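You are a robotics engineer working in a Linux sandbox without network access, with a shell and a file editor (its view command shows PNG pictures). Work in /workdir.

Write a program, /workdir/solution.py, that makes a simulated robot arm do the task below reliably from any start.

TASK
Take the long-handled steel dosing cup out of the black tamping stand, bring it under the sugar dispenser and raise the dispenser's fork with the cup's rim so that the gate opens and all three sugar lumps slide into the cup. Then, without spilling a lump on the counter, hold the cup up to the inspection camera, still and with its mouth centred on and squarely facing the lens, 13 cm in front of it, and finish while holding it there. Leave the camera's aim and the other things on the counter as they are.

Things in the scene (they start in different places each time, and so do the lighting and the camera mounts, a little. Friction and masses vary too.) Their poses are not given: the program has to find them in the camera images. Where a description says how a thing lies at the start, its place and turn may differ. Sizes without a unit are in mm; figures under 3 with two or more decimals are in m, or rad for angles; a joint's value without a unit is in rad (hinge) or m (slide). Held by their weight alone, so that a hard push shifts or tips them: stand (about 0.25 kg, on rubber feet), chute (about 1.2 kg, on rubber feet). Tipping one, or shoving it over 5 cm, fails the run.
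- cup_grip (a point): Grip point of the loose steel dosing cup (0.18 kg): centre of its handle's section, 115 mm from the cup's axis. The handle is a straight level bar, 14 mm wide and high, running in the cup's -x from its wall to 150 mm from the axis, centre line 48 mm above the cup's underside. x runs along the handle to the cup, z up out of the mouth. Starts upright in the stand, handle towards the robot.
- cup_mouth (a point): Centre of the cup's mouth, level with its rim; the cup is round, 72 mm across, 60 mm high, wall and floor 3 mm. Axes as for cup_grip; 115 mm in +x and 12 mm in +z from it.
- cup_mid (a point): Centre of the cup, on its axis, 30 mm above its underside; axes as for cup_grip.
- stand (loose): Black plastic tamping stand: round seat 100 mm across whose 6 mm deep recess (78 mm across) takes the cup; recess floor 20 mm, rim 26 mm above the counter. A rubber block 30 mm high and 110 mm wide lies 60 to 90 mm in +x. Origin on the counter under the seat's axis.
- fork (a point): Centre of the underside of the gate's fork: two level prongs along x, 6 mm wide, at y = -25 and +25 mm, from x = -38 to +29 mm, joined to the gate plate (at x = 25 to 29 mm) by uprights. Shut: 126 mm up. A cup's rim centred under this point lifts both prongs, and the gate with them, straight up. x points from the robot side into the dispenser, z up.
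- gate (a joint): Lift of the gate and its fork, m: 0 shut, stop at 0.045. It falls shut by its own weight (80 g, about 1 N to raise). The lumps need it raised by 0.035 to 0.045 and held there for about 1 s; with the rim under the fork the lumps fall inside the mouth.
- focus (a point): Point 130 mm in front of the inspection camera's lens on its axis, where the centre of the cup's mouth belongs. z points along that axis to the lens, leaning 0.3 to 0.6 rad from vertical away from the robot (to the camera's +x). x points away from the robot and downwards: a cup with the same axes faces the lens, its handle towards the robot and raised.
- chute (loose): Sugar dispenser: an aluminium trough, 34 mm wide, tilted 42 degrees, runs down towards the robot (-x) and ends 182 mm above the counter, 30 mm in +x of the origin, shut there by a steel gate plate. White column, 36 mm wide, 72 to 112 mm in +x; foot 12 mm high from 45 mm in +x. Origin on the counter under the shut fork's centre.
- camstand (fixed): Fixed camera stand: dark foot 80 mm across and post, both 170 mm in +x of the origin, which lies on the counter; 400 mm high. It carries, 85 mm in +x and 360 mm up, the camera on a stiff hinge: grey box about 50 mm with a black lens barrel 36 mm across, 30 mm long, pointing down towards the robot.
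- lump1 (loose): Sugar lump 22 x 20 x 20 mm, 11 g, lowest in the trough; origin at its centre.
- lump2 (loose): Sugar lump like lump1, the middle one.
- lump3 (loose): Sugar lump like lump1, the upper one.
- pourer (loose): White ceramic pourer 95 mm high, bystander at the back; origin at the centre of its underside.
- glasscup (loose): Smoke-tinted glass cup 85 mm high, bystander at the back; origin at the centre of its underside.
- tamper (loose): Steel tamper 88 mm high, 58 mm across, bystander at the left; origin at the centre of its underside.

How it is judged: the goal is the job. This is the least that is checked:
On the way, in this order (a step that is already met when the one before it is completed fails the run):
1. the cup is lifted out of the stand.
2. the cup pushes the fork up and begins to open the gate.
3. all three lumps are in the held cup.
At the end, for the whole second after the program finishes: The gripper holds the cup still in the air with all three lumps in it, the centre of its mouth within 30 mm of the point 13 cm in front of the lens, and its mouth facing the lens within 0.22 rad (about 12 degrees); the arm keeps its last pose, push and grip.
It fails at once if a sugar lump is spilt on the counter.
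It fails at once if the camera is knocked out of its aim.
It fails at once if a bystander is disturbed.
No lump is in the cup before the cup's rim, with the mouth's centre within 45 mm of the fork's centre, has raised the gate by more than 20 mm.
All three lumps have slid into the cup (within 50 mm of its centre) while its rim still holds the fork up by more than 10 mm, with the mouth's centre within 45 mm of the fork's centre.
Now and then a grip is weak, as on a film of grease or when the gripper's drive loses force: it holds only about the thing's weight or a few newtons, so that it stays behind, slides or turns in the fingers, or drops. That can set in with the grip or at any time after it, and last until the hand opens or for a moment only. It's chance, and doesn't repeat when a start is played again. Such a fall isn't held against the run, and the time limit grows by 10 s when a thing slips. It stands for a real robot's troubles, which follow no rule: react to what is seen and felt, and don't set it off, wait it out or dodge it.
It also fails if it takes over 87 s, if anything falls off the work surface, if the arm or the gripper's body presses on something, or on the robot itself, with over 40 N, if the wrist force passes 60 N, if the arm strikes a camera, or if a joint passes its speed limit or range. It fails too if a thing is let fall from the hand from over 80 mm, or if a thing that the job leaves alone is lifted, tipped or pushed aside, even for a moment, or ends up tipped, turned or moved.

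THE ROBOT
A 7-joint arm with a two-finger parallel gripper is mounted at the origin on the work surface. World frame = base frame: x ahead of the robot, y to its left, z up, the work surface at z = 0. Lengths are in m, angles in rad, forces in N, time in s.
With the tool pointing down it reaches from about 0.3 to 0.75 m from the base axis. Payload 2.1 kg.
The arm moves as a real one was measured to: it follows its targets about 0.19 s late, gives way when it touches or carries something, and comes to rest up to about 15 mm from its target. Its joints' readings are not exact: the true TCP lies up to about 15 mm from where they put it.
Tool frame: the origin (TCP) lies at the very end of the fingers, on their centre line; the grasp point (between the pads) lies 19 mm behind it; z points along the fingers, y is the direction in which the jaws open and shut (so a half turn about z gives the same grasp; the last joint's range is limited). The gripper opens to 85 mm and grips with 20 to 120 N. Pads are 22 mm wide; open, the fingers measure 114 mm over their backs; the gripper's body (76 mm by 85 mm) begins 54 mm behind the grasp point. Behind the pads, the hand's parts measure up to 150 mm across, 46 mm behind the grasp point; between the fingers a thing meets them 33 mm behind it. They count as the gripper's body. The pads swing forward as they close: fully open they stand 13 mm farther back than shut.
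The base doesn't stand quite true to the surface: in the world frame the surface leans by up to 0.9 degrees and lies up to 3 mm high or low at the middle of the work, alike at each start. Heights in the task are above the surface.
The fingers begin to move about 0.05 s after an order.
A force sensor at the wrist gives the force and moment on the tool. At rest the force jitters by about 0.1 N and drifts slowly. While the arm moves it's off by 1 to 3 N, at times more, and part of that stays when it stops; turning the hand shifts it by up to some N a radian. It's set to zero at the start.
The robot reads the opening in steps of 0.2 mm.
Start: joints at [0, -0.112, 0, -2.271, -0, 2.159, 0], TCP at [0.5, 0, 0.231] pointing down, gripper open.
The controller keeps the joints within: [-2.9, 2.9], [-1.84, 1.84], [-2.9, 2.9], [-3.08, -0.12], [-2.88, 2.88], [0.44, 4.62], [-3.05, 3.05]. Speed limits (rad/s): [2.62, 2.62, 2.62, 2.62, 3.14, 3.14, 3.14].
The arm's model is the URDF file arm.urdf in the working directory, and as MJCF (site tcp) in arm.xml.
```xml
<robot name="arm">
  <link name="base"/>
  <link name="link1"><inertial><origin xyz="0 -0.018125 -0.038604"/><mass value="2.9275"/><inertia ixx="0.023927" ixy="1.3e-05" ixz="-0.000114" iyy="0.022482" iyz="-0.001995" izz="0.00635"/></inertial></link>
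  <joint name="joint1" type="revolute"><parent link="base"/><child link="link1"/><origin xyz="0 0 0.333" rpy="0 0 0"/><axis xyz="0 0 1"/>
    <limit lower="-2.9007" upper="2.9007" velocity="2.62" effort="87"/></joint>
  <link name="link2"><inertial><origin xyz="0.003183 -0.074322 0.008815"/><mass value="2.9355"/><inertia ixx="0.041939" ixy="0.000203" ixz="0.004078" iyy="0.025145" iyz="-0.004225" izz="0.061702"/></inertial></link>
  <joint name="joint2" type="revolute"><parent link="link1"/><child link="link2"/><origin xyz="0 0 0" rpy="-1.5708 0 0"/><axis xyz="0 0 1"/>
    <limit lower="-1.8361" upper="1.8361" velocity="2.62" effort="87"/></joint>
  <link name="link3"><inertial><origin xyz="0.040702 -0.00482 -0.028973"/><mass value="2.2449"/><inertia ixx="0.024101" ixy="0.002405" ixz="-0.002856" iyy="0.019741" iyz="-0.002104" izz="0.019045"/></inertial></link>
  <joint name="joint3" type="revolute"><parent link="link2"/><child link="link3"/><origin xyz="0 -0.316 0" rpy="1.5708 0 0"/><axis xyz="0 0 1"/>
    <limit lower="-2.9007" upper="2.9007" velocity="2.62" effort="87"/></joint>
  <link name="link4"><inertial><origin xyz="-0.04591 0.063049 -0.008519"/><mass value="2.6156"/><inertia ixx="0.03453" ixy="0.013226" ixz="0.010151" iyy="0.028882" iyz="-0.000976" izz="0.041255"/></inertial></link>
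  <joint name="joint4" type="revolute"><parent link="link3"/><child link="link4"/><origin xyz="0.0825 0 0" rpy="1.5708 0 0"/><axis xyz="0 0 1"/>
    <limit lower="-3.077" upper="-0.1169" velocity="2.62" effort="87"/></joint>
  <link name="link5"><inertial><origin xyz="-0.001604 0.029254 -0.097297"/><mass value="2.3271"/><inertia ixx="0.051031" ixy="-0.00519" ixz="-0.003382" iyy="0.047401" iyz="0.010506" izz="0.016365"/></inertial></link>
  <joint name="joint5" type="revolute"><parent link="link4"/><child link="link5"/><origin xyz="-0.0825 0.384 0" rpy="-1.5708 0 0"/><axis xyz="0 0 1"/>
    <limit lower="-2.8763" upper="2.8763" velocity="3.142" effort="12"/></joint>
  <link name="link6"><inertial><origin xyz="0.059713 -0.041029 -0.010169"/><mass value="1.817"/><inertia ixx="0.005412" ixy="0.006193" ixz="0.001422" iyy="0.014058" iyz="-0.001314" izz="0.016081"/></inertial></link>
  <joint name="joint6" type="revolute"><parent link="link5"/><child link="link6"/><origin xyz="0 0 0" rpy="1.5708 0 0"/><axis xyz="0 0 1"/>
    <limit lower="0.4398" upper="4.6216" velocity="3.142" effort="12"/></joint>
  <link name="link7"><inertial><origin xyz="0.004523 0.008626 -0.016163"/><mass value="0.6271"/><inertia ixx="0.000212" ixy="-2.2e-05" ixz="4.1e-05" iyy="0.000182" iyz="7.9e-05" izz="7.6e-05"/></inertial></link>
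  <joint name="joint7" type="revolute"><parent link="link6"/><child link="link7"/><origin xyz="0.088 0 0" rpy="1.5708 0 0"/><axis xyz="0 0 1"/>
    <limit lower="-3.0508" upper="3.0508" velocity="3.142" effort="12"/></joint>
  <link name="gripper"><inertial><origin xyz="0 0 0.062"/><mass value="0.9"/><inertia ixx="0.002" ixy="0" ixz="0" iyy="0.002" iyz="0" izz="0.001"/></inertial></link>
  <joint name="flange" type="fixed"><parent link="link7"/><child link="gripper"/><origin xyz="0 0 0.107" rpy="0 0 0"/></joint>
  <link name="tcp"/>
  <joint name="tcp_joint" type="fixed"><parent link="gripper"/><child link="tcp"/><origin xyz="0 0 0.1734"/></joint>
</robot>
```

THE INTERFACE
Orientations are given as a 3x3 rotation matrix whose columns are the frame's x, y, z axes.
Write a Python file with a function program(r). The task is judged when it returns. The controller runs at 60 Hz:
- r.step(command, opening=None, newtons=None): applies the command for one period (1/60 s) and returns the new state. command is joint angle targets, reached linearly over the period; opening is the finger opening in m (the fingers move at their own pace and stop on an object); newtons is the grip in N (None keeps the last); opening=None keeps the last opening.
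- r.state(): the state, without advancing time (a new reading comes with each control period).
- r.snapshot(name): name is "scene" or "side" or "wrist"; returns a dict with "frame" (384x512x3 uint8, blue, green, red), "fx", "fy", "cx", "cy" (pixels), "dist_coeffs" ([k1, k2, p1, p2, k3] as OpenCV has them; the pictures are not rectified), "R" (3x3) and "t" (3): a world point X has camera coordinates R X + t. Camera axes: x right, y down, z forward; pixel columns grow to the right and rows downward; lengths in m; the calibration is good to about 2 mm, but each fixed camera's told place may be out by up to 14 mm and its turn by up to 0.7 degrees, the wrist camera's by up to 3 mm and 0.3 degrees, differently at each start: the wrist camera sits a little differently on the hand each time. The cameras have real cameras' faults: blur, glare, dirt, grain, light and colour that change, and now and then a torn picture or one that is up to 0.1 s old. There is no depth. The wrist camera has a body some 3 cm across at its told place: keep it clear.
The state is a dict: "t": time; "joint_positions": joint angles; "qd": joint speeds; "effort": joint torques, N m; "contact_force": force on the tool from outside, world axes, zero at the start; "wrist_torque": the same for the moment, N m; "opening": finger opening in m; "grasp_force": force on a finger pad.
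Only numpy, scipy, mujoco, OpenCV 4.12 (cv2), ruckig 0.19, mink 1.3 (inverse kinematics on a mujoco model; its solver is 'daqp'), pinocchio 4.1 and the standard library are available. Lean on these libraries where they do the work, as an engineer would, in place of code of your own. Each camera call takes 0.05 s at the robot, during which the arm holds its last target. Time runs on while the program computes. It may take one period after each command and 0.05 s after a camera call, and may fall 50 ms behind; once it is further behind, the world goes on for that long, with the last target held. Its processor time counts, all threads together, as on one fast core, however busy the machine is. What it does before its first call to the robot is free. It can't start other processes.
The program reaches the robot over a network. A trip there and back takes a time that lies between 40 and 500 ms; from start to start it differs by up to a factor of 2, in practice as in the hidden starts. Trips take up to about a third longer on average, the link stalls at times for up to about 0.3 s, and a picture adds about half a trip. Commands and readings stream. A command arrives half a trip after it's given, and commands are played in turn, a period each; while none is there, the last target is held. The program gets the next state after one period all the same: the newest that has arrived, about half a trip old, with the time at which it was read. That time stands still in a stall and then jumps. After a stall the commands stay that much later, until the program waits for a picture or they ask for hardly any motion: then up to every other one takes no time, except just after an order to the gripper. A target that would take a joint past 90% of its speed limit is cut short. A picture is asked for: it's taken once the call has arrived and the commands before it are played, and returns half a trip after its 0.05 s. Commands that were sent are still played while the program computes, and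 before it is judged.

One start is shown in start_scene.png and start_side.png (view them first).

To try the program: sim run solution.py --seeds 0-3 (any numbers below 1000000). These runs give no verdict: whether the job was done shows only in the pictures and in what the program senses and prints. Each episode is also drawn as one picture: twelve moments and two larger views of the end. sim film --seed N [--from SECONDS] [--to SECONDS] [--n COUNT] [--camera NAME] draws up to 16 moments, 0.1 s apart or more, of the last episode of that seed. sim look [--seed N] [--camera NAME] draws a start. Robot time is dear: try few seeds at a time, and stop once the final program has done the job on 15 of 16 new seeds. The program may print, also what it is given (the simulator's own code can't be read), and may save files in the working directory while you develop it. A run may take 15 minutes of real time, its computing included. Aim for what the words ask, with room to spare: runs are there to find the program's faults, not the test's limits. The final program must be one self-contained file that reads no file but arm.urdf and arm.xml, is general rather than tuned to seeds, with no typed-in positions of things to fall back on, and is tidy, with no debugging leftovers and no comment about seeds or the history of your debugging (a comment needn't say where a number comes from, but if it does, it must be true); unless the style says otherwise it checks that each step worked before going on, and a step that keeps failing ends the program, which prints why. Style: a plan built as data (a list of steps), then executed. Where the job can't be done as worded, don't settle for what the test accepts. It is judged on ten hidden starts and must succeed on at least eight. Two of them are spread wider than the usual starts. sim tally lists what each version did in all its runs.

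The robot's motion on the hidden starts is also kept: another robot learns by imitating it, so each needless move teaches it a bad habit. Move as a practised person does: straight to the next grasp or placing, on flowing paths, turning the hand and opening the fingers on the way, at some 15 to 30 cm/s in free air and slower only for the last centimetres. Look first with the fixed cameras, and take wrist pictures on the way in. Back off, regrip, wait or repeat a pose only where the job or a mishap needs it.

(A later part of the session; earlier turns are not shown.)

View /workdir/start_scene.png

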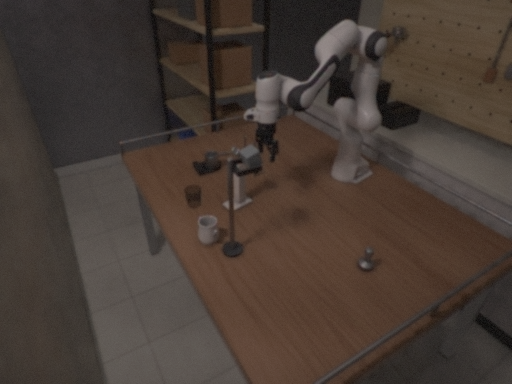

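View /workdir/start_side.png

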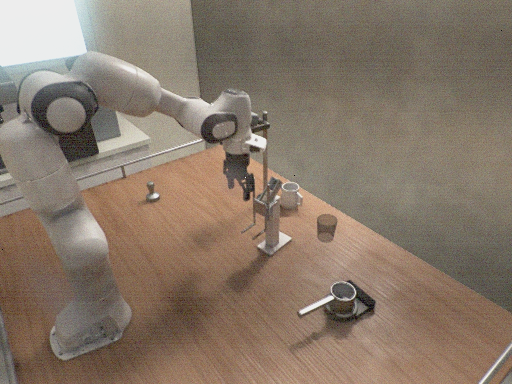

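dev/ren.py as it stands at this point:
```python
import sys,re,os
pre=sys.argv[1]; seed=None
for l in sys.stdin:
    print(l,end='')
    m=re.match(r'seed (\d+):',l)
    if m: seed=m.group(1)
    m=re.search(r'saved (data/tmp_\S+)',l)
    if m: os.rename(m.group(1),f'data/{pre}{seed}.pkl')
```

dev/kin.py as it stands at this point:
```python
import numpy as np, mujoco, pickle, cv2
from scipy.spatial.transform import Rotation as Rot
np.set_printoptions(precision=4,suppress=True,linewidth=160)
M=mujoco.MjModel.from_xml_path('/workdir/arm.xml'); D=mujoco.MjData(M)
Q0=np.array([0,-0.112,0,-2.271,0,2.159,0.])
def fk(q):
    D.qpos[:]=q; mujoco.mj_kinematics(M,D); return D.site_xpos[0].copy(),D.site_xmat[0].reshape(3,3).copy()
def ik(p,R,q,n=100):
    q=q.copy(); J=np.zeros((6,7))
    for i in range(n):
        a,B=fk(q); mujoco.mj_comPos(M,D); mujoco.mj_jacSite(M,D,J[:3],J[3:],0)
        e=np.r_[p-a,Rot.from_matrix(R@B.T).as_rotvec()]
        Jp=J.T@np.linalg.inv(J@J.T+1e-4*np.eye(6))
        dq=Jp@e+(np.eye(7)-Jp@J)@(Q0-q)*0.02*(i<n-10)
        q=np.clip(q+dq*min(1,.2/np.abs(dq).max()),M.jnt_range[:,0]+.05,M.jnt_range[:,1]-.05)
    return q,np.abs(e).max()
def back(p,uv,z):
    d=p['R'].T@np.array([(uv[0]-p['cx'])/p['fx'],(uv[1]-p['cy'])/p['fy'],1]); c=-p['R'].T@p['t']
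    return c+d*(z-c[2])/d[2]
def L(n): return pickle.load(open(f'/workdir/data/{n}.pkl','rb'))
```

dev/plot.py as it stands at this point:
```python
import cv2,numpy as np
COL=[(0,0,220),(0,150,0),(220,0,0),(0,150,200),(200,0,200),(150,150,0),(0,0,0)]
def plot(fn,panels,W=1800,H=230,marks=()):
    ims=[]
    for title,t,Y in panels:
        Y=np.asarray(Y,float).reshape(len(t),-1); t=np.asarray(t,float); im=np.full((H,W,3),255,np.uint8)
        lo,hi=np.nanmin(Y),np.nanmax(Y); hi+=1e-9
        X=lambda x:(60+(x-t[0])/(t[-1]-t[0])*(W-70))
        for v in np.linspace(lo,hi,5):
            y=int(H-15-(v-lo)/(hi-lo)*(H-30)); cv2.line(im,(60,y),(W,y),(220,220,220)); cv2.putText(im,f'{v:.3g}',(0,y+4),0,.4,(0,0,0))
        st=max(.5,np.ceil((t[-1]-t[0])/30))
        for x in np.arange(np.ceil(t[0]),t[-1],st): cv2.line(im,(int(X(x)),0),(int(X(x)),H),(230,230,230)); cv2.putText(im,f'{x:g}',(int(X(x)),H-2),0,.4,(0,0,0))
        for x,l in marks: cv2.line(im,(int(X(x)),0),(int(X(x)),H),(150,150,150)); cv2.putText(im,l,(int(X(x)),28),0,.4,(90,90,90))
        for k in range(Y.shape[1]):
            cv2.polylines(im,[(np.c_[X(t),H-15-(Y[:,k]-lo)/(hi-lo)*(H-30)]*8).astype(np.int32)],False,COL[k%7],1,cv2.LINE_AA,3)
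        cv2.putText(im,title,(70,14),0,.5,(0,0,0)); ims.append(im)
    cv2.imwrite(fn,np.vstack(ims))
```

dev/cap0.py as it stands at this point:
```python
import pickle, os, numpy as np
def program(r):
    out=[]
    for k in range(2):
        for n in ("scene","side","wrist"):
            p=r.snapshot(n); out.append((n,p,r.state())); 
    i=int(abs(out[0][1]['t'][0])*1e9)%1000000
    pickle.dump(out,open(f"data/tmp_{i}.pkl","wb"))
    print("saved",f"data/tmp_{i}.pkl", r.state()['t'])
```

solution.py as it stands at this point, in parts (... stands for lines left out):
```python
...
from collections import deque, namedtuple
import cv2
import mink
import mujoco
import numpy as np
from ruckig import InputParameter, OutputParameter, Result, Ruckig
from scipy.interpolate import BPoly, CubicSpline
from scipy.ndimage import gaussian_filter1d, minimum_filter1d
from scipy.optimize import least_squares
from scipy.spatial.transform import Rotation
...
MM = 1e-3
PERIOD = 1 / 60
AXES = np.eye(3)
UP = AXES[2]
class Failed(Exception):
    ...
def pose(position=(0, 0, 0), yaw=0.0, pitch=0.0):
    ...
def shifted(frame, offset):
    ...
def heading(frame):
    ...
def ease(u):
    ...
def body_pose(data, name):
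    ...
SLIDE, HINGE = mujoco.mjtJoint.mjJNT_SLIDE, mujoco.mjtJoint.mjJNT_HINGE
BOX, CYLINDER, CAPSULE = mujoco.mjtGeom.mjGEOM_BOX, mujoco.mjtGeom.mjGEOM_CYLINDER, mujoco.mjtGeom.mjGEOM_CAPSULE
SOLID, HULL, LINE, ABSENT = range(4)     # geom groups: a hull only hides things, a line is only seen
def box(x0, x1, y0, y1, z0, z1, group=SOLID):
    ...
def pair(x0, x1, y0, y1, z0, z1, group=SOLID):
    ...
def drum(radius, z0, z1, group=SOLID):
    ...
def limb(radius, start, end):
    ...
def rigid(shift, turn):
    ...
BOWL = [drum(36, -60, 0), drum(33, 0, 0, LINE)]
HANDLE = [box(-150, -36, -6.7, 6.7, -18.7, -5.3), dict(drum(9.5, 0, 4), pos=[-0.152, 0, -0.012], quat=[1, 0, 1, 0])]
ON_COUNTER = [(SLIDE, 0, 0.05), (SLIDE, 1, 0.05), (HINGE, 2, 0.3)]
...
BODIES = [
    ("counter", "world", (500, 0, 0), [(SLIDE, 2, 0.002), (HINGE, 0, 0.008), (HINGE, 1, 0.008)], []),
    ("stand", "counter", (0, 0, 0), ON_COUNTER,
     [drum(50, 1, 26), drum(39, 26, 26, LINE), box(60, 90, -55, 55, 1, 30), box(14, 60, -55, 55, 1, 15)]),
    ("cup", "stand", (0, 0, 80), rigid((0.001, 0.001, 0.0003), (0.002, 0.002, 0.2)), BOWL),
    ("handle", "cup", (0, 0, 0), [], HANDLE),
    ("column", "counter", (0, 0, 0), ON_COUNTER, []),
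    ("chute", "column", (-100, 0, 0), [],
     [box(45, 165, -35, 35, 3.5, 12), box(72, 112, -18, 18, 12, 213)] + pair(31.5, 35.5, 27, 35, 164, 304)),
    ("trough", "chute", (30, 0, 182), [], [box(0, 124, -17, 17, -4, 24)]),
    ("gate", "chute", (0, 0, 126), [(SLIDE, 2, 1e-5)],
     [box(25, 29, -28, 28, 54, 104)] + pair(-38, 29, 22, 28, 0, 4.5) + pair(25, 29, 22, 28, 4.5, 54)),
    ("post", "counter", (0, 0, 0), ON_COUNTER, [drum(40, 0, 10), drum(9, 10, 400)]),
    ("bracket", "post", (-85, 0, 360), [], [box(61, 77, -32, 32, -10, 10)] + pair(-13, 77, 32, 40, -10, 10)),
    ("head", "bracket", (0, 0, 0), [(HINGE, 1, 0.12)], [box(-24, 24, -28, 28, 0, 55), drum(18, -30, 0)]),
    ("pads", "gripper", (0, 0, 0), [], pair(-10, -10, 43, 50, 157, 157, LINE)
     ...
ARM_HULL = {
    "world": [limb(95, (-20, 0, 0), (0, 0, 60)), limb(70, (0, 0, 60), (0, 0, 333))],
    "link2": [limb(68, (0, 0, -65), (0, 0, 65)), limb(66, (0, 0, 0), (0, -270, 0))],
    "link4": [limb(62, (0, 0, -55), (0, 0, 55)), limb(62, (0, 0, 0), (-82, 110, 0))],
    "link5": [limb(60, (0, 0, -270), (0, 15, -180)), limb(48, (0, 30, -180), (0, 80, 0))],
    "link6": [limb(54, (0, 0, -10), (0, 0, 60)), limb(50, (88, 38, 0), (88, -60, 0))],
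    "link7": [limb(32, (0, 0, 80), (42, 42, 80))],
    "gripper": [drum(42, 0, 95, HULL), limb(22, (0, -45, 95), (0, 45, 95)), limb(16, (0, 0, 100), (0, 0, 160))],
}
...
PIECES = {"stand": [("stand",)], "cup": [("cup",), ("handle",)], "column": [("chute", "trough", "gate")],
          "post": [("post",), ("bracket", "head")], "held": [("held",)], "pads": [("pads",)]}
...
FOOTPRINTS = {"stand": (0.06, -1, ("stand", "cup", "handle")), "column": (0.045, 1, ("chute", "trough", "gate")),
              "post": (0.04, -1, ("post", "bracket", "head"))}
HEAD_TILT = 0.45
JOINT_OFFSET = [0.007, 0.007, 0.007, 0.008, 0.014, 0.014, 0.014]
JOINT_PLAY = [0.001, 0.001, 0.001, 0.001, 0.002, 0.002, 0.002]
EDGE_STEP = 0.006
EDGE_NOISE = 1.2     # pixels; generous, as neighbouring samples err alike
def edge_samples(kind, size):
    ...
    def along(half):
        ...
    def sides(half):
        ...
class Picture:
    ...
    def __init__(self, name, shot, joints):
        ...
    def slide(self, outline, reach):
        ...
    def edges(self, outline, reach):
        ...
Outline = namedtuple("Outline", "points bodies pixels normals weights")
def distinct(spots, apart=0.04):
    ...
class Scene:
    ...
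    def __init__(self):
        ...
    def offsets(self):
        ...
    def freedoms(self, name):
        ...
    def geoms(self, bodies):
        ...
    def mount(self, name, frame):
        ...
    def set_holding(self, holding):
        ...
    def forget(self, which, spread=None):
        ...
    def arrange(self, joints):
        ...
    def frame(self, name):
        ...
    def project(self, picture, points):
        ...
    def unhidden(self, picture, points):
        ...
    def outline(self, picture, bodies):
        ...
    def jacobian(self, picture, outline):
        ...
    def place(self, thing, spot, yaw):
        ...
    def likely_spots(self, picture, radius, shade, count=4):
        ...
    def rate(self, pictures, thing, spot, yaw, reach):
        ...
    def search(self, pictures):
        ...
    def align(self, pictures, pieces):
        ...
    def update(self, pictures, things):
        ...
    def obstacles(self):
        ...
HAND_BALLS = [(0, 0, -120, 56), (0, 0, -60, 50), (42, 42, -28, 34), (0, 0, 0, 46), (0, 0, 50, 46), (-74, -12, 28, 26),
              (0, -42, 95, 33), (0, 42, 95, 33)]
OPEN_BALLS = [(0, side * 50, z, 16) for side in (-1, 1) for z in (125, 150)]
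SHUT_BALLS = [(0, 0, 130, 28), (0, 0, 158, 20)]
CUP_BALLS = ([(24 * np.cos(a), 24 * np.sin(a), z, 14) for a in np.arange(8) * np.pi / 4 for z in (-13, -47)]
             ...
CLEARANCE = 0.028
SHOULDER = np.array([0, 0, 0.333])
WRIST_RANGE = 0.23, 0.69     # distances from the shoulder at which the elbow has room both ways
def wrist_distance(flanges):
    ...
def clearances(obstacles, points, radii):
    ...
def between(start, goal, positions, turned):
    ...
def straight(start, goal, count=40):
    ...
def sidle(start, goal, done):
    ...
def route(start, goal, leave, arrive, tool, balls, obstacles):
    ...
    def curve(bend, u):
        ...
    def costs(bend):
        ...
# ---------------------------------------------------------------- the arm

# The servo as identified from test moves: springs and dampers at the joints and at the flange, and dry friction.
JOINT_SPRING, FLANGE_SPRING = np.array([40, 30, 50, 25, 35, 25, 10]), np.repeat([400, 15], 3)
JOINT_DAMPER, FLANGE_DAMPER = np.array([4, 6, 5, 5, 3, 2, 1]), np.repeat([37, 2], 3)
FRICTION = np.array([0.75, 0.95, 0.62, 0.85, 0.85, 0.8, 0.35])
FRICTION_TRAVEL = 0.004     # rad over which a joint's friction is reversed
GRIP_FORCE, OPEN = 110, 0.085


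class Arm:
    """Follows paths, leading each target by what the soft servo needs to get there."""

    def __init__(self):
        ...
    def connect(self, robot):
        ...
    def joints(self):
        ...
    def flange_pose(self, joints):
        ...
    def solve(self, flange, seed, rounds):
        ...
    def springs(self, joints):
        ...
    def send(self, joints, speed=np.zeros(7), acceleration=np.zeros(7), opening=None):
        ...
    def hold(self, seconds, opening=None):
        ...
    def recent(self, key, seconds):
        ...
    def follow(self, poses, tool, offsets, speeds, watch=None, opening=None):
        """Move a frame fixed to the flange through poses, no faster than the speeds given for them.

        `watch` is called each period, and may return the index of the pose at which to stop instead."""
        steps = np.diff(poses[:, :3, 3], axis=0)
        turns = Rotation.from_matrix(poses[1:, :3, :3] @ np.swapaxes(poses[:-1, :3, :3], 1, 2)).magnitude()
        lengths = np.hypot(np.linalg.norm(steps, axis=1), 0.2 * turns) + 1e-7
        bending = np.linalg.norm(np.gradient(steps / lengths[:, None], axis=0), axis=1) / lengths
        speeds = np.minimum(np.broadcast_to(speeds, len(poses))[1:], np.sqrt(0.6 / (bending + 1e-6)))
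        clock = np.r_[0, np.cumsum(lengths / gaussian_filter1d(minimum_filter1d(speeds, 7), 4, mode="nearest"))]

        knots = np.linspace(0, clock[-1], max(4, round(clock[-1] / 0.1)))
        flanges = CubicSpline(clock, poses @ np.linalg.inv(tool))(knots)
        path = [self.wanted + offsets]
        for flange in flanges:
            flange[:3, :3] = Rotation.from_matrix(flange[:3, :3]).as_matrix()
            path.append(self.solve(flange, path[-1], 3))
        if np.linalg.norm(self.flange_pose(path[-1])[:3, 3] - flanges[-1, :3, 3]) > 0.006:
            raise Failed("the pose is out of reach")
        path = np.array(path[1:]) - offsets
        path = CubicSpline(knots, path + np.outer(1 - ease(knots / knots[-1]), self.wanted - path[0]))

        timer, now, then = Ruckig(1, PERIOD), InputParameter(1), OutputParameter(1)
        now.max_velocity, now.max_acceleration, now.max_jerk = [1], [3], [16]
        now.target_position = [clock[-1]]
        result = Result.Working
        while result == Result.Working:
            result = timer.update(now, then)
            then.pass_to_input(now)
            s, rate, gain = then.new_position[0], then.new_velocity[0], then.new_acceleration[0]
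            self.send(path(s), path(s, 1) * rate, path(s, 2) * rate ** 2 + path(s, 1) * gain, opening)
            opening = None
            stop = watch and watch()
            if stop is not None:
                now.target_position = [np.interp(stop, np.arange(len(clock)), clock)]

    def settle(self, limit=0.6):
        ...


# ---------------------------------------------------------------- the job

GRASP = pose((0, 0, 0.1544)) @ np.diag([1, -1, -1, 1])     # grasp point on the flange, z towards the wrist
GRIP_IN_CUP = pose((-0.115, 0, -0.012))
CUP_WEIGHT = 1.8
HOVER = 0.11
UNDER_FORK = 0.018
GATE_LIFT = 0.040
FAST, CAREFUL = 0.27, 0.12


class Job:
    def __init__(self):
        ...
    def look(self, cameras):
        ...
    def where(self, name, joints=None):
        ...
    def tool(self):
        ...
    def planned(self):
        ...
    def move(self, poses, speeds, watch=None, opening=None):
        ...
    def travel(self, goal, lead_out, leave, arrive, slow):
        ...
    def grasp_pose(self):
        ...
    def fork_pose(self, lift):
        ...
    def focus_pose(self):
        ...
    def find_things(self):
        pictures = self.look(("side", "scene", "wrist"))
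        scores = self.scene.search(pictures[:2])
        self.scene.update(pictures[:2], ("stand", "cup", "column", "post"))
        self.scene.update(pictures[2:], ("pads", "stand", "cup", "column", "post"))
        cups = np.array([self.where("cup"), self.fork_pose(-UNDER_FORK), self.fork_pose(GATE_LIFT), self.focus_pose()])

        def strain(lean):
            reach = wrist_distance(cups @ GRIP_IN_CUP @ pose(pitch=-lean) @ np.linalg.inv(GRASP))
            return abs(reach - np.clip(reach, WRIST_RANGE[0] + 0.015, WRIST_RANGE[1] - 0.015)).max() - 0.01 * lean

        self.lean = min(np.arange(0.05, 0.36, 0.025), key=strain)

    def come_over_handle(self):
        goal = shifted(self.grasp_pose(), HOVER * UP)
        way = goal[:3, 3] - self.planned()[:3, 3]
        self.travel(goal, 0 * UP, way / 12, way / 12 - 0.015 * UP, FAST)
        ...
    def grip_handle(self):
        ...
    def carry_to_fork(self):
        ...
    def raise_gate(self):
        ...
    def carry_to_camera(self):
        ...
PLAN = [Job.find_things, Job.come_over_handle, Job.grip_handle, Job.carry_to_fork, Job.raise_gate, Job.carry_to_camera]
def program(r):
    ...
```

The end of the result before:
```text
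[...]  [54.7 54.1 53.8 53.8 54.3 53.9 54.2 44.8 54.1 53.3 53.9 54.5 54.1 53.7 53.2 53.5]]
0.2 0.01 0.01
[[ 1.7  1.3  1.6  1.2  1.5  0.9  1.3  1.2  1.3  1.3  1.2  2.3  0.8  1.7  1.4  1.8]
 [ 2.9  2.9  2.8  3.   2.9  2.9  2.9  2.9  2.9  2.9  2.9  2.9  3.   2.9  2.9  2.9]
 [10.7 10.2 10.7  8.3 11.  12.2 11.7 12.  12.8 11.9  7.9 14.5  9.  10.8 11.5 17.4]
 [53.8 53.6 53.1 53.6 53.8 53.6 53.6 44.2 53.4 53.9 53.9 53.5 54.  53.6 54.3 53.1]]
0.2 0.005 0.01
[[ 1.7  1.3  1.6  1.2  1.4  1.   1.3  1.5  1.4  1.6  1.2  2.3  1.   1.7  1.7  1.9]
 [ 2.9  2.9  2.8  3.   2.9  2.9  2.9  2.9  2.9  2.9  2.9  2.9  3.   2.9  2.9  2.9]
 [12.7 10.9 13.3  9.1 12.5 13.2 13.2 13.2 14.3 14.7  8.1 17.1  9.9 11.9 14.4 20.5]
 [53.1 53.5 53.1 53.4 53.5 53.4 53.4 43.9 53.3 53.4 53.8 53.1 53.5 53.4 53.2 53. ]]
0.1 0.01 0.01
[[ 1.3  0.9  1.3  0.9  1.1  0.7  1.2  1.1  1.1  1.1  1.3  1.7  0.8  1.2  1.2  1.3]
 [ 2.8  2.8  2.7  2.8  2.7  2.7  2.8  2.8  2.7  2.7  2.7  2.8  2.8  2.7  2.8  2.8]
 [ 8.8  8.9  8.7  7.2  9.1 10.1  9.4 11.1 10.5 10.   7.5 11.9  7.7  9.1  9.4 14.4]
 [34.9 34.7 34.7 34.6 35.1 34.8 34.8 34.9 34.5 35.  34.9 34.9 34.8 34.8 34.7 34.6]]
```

```bash
cd /workdir; export OMP_NUM_THREADS=1 OPENBLAS_NUM_THREADS=1; python - <<'E'
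s=open('solution.py').read()
s=s.replace("np.arange(0.05, 0.36, 0.025)","np.arange(0, 0.16, 0.025)").replace("HOVER = 0.11","HOVER = 0.125")
s=s.replace('''        path = CubicSpline(knots, path + np.outer(1 - ease(knots / knots[-1]), self.wanted - path[0]))
''','''        path += np.outer(1 - ease(knots / knots[-1]), self.wanted - path[0])
        haste = np.maximum(abs(np.diff(path, axis=0)).max(axis=1) / knots[1] / JOINT_SPEED, 1)
        slowed = np.r_[0, np.cumsum(knots[1] * gaussian_filter1d(haste, 1, mode="nearest"))]
        clock, path = np.interp(clock, knots, slowed), CubicSpline(slowed, path)
''').replace("GRIP_FORCE, OPEN =","JOINT_SPEED = 1.2\nGRIP_FORCE, OPEN =")
open('solution.py','w').write(s)
E
cat > dev/wrap_tail.py <<'E'


# ---- development recorder (not part of solution.py)
import pickle as _pk, time as _tm, traceback as _tb
class _Rec:
    def __init__(s, r): s.r=r; s.log=[]; s.pics=[]; s.job=None; s.ups=[]; s.marks=[]
    def state(s): return s.r.state()
    def step(s, c, opening=None, newtons=None):
        st=s.r.step(c,opening,newtons); s.log.append((np.array(c),s.job.arm.wanted.copy(),st,opening)); return st
    def snapshot(s,n):
        p=s.r.snapshot(n); s.pics.append((n,p,s.r.state())); return p
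_program=program
def program(r):
    rec=_Rec(r); J=Job.__init__; U=Scene.update
    def init(self,*a):
        J(self,*a); rec.job=self
    def upd(self,pictures,things,*a,**k):
        before=(self.mean.copy(),self.cov.copy(),self.model.body_pos.copy(),self.model.body_quat.copy(),self.model.geom_group.copy(),self.holding)
        out=U(self,pictures,things,*a,**k)
        idx=[max(i for i,q in enumerate(rec.pics) if q[0]==p.name) for p in pictures]
        rec.ups.append(dict(t=r.state()['t'],idx=idx,joints=[p.joints for p in pictures],things=things,before=before,mean=self.mean.copy(),cov=self.cov.copy(),out=out)); return out
    Job.__init__=init; Scene.update=upd
    for name,f in list(vars(Job).items()):
        if callable(f) and name not in('__init__','where','tool','planned') and not name.endswith('_pose') and name not in globals().get('_QUIET',('guard','strain','moment','load','balls','grip_share')):
            def w(self,*a,_f=f,_n=name,**k):
                rec.marks.append((r.state()['t'] if rec.pics else 0,_n,len(rec.log))); return _f(self,*a,**k)
            w.__name__=name; setattr(Job,name,w)
    try: _program(rec)
    except Exception: print(_tb.format_exc())
    print('end t',r.state()['t'])
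    i=int(abs(rec.pics[0][1]['t'][0])*1e9)%1000000
    _pk.dump(dict(log=rec.log,pics=rec.pics,ups=rec.ups,marks=rec.marks),open(f'data/tmp_{i}.pkl','wb')); print('saved',f'data/tmp_{i}.pkl')
E
cat > dev/go.sh <<'E'
#!/bin/bash
cd /workdir; cat solution.py $3 dev/wrap_tail.py > dev/recorded.py
sim run dev/recorded.py --seeds $1 $2 | python dev/ren.py r | grep -v saved
E
chmod +x dev/go.sh; python dev/mock.py | cut -c1-130; dev/go.sh 4-5 --film
```

```text
0 lean 0.15  0.7s e9.3 2.5s e0.9 4.4s e115.7 7.1s e0.1 10.9s e0.7 14.9s e1.1 lim 0.38 v 1.33 cpu [0.95 0.02 0.02 0.08 0.02 0.08] g
1 lean 0.15  0.7s e7.0 2.0s e0.3 3.9s e116.1 6.5s e0.2 10.3s e0.2 14.9s e0.3 lim 0.60 v 1.04 cpu [0.95 0.05 0.06] gap [147, 16, 44
2 lean 0.15  0.7s e9.8 2.9s e0.2 4.8s e115.3 8.0s e0.4 11.8s e0.5 15.5s e0.2 lim 0.52 v 1.31 cpu [0.83 0.05 0.05] gap [98, 17, 38]
3 lean 0.15  0.7s e6.5 2.0s e0.4 4.0s e116.0 6.4s e0.3 10.1s e0.1 14.5s e0.8 lim 0.46 v 0.97 cpu [1.02 0.02 0.1  0.02 0.07] gap [1
4 lean 0.15  0.7s e8.7 2.5s e0.1 4.5s e116.1 7.4s e0.1 11.1s e0.1 15.0s e1.0 lim 0.47 v 1.21 cpu [1.   0.02 0.02 0.06 0.02 0.07] g
5 lean 0.15  0.7s e6.3 2.8s e0.3 4.7s e116.0 8.6s e0.4 12.4s e0.2 16.2s e0.2 lim 0.49 v 0.84 cpu [0.8  0.02 0.03 0.02 0.06] gap [8
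6 lean 0.15  0.7s e8.2 2.5s e0.2 4.5s e116.2 8.1s e0.4 11.9s e0.3 15.5s e0.0 lim 0.42 v 1.22 cpu [0.8  0.04 0.07] gap [118, 16, 37
7 lean 0.15  0.7s e8.3 2.8s e0.2 4.8s e116.0 7.7s e0.3 11.4s e0.2 15.3s e1.0 lim 0.13 v 1.24 cpu [0.78 0.02 0.02 0.07 0.02 0.07] g
8 lean 0.15  0.7s e5.2 2.6s e0.2 4.5s e116.3 8.4s e0.0 12.1s e0.4 15.8s e0.1 lim 0.42 v 1.27 cpu [0.88 0.04 0.03 0.06] gap [131, 1
9 lean 0.15  0.7s e10.4 2.7s e0.2 4.6s e116.3 7.5s e0.2 11.3s e0.4 15.2s e0.2 lim 0.47 v 1.22 cpu [0.86 0.05 0.02 0.08] gap [131, 
10 lean 0.15  0.7s e7.4 2.6s e0.3 4.5s e116.0 7.3s e0.9 11.1s e0.2 14.9s e1.0 lim 0.56 v 1.26 cpu [0.79 0.04 0.06] gap [117, 16, 4
11 lean 0.15  0.7s e6.5 2.2s e0.4 4.1s e115.7 7.2s e0.3 11.0s e0.2 15.7s e0.9 lim 0.47 v 1.31 cpu [0.82 0.04 0.05] gap [117, 16, 4
12 lean 0.15  0.7s e8.7 2.3s e0.4 4.2s e115.8 6.8s e0.5 10.5s e0.1 14.7s e0.7 lim 0.37 v 0.82 cpu [0.95 0.02 0.05 0.02 0.07] gap [
13 lean 0.15  0.7s e7.7 2.7s e0.4 4.7s e115.8 7.5s e0.2 11.3s e0.2 15.3s e0.1 lim 0.44 v 1.27 cpu [1.05 0.02 0.06 0.02 0.1 ] gap [
14 lean 0.15  0.7s e7.7 2.2s e0.3 4.1s e116.4 6.7s e0.3 10.5s e0.5 14.9s e0.1 lim 0.47 v 1.26 cpu [0.72 0.05 0.02 0.05] gap [126, 
15 lean 0.15  0.7s e8.7 3.1s e0.2 5.1s e115.8 9.2s e0.0 13.0s e0.6 16.8s e0.2 lim 0.31 v 1.30 cpu [0.93 0.02 0.02 0.06 0.06] gap [
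seed 4: ran (18.18 s, 0.7 s of it while the program computed)
  peaks (forces smoothed over 0.04 s; joint_speed as a share of its limit): {'wrist_N': 2.94, 'joint_speed': 0.4}
  printed:
    end t 16.725
seed 5: ran (19.63 s, 1.05 s of it while the program computed)
  peaks (forces smoothed over 0.04 s; joint_speed as a share of its limit): {'wrist_N': 3.09, 'joint_speed': 0.26}
  printed:
    end t 18.225
seed 4 drawn, picture: /workdir/pics/film_19_4.png
seed 5 drawn, picture: /workdir/pics/film_19_5.png
2 run
```

View /workdir/pics/film_19_4.png

```bash
cd /workdir; export OMP_NUM_THREADS=1 OPENBLAS_NUM_THREADS=1; cat > dev/sig.py <<'E'
import sys
from kin import *; from plot import plot
d=L('r'+sys.argv[1]); log=d['log']; t=np.array([l[2]['t'] for l in log]); g=lambda k:np.array([l[2][k] for l in log])
Q=g('joint_positions'); W=np.array([l[1] for l in log]); 
def cup(q):
    p,R=fk(q); return p+R@[.115,0,-.015]
P=np.array([cup(q) for q in Q]); PW=np.array([cup(q) for q in W]); R=np.array([fk(q)[1] for q in Q])
T=g('wrist_torque')-np.cross(R@[.0237,.0686,1.2925],[0,0,-1])+np.cross(np.diag([1,-1,-1])@[.0237,.0686,1.2925],[0,0,-1]); Tt=np.einsum('nij,ni->nj',R,T)
m=(t>float(sys.argv[2]))&(t<float(sys.argv[3])) if len(sys.argv)>2 else t>0
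marks=[(a,b[:12]) for a,b,_ in d['marks'] if b not in('look','move','travel')]
dl=11; E=np.clip(P-np.vstack([PW[:1]]*dl+[PW[:-dl]]),-.012,.012)*1000
plot('pics/z.png',[('cup z, wanted',t[m],np.c_[P[:,2],PW[:,2]][m]),('cup err mm',t[m],E[m]),('speed',t[m],(np.linalg.norm(np.gradient(P,axis=0),axis=1)*60).clip(0,.4)[m]),('F',t[m],g('contact_force')[m]),('T tool',t[m],Tt[m]),('grasp N/100, opening*10',t[m],np.c_[g('grasp_force')/100,g('opening')*10][m])],marks=marks,H=250)
for u in d['ups']:
    i=min(np.searchsorted(t,u['t'])-1,len(t)-1); print(round(u['t'],1),{k:round(float(v),2) for k,v in u['out'].items()},(u['mean'][:7]*1000).round(1), ((cup(u['joints'][-1])-PW[i])*1000).round(1),((u['joints'][-1]-W[i])*1000).round(0))
E
python dev/sig.py 5;python dev/sig.py 4
```

View /workdir/pics/z.png

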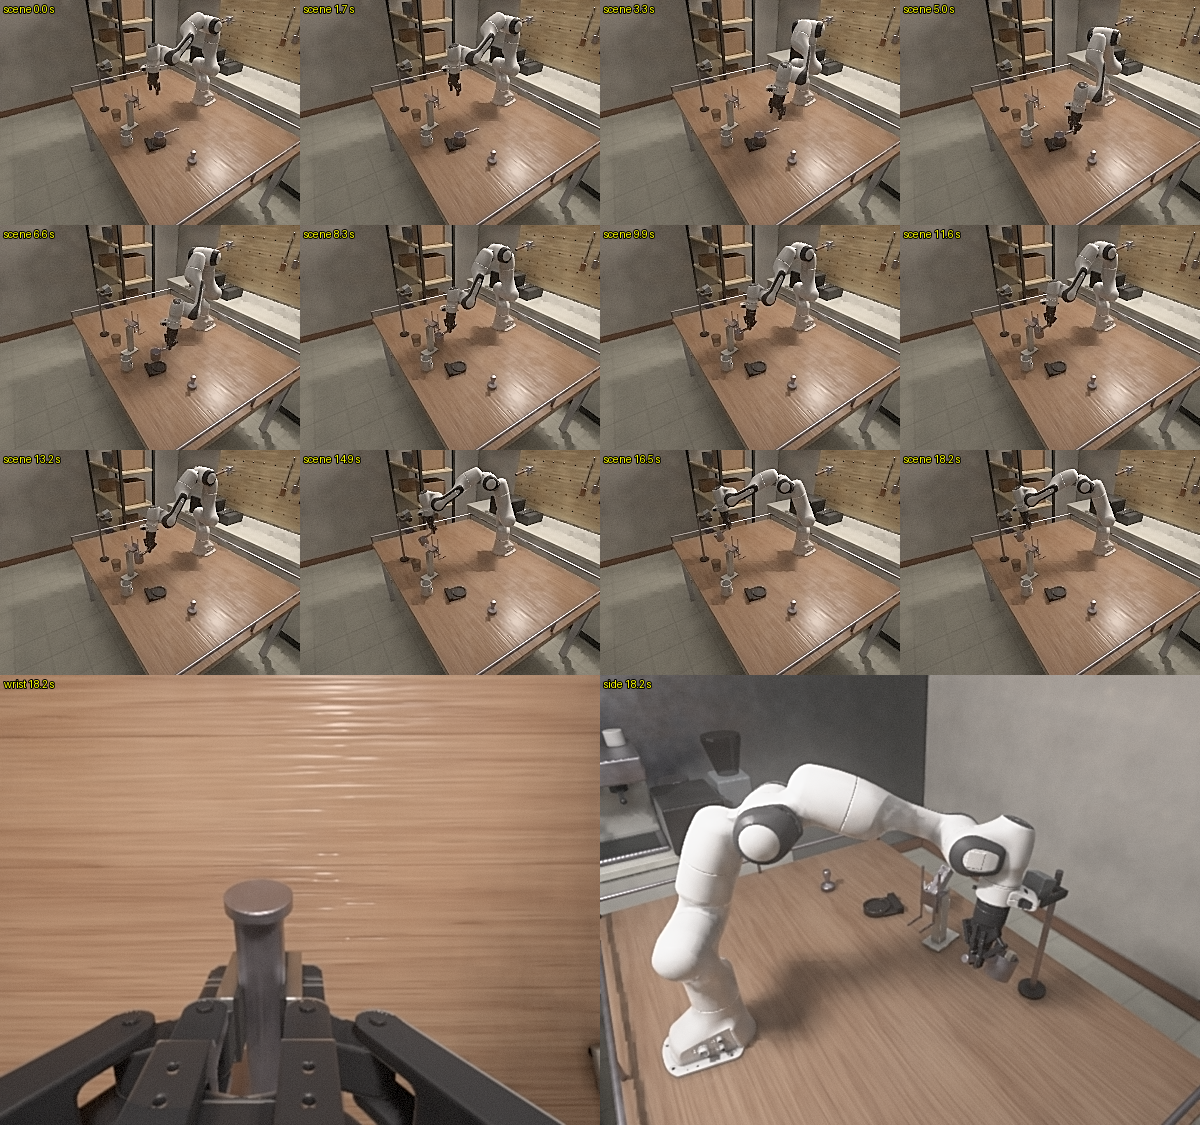

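```text
1.4 {'stand': 0.54, 'cup': 0.54, 'column': 0.43, 'post': 0.47} [0. 0. 0. 0. 0. 0. 0.] [-12.6  75.2  23.7] [ 110. -124.    4. -125.   11.   83.  -15.]
1.4 {'pads': 0.53, 'stand': 0.0, 'cup': 0.0, 'column': 0.0, 'post': 0.58} [  0.1   2.8   0.1  -5.2   1.1 -11.7   0.7] [-12.6  75.2  23.7] [ 110. -124.    4. -125.   11.   83.  -15.]
3.7 {'pads': 0.61, 'stand': 0.53, 'cup': 0.61, 'column': 0.0, 'post': 0.0} [ 0.6  6.   1.1 -6.9 20.6 -3.2  2.3] [ 2.1 -0.7  0.2] [ 4.  5. -3.  7. -3. -0.  1.]
5.7 {'stand': 0.51, 'cup': 0.51, 'column': 0.45, 'post': 0.46} [ 0.8  6.3  1.1 -6.5 21.  -3.5  1.1] [1.5 1.  0.6] [-1.  1.  3.  1. -3.  2.  1.]
10.0 {'column': 0.49, 'held': 0.38, 'stand': 0.52, 'post': 0.47} [ 0.8 10.3  3.7 -5.5 23.5 -0.9  2.1] [ 2.7 -0.5  1.2] [-2.  3. -1.  6. -8. -2.  2.]
14.1 {'column': 0.48, 'held': 0.36, 'stand': 0.53, 'post': 0.47} [ 1.  11.   4.  -5.8 24.   0.5  1.8] [ 2.5 -0.6 -2.3] [ 1. 10. -3.  9. -3. -3. -1.]
17.7 {'column': 0.45, 'held': 0.22, 'stand': 0.54, 'post': 0.45} [ 0.6 11.9  3.8 -4.8 25.3  0.6  0.9] [ 2.4  0.  -0.4] [-0.  7.  1.  8. -3. -1.  1.]
1.2 {'stand': 0.45, 'cup': 0.45, 'column': 0.43, 'post': 0.46} [0. 0. 0. 0. 0. 0. 0.] [-26.8 341.4  27. ] [ 522. -525.    6. -720.  121.  371.  503.]
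1.2 {'pads': 0.57, 'stand': 0.58, 'cup': 0.0, 'column': 0.5, 'post': 0.0} [-2.2  4.3 -2.5 -7.2 15.5 -9.4  8.4] [-26.8 341.3  27. ] [ 522. -525.    6. -720.  121.  371.  503.]
3.3 {'pads': 0.55, 'stand': 0.54, 'cup': 0.54, 'column': 0.0, 'post': 0.0} [ 1.7  6.1  2.3 -6.8 16.5 -1.8 19. ] [ 2.   1.1 -0. ] [-5.  6.  5.  8. -2. -1. -0.]
5.5 {'stand': 0.44, 'cup': 0.47, 'column': 0.43, 'post': 0.45} [ 1.6  6.3  2.3 -6.6 16.7 -1.9 18.7] [ 1.4 -1.1 -0.2] [-3.  2.  0.  2. -3.  2. -1.]
8.7 {'column': 0.44, 'held': 0.52, 'stand': 0.4, 'post': 0.46} [ 1.7  7.2  2.  -6.  17.3 -1.7 16.5] [3.  0.3 0.4] [-1.  6.  2.  8. -3. -0.  1.]
12.6 {'column': 0.42, 'held': 0.34, 'stand': 0.41, 'post': 0.46} [ 1.9  6.9  2.3 -6.8 16.4 -1.8 16.9] [ 2.4  1.  -3.2] [-4. 14.  6. 10. -1. -1.  1.]
16.2 {'column': 0.46, 'held': 0.3, 'stand': 0.45, 'post': 0.45} [ 1.7  8.7  1.4 -5.4 15.5 -1.4 16.1] [1.6 0.2 0.3] [ 2.  3. -0.  4. -2.  0.  1.]
```

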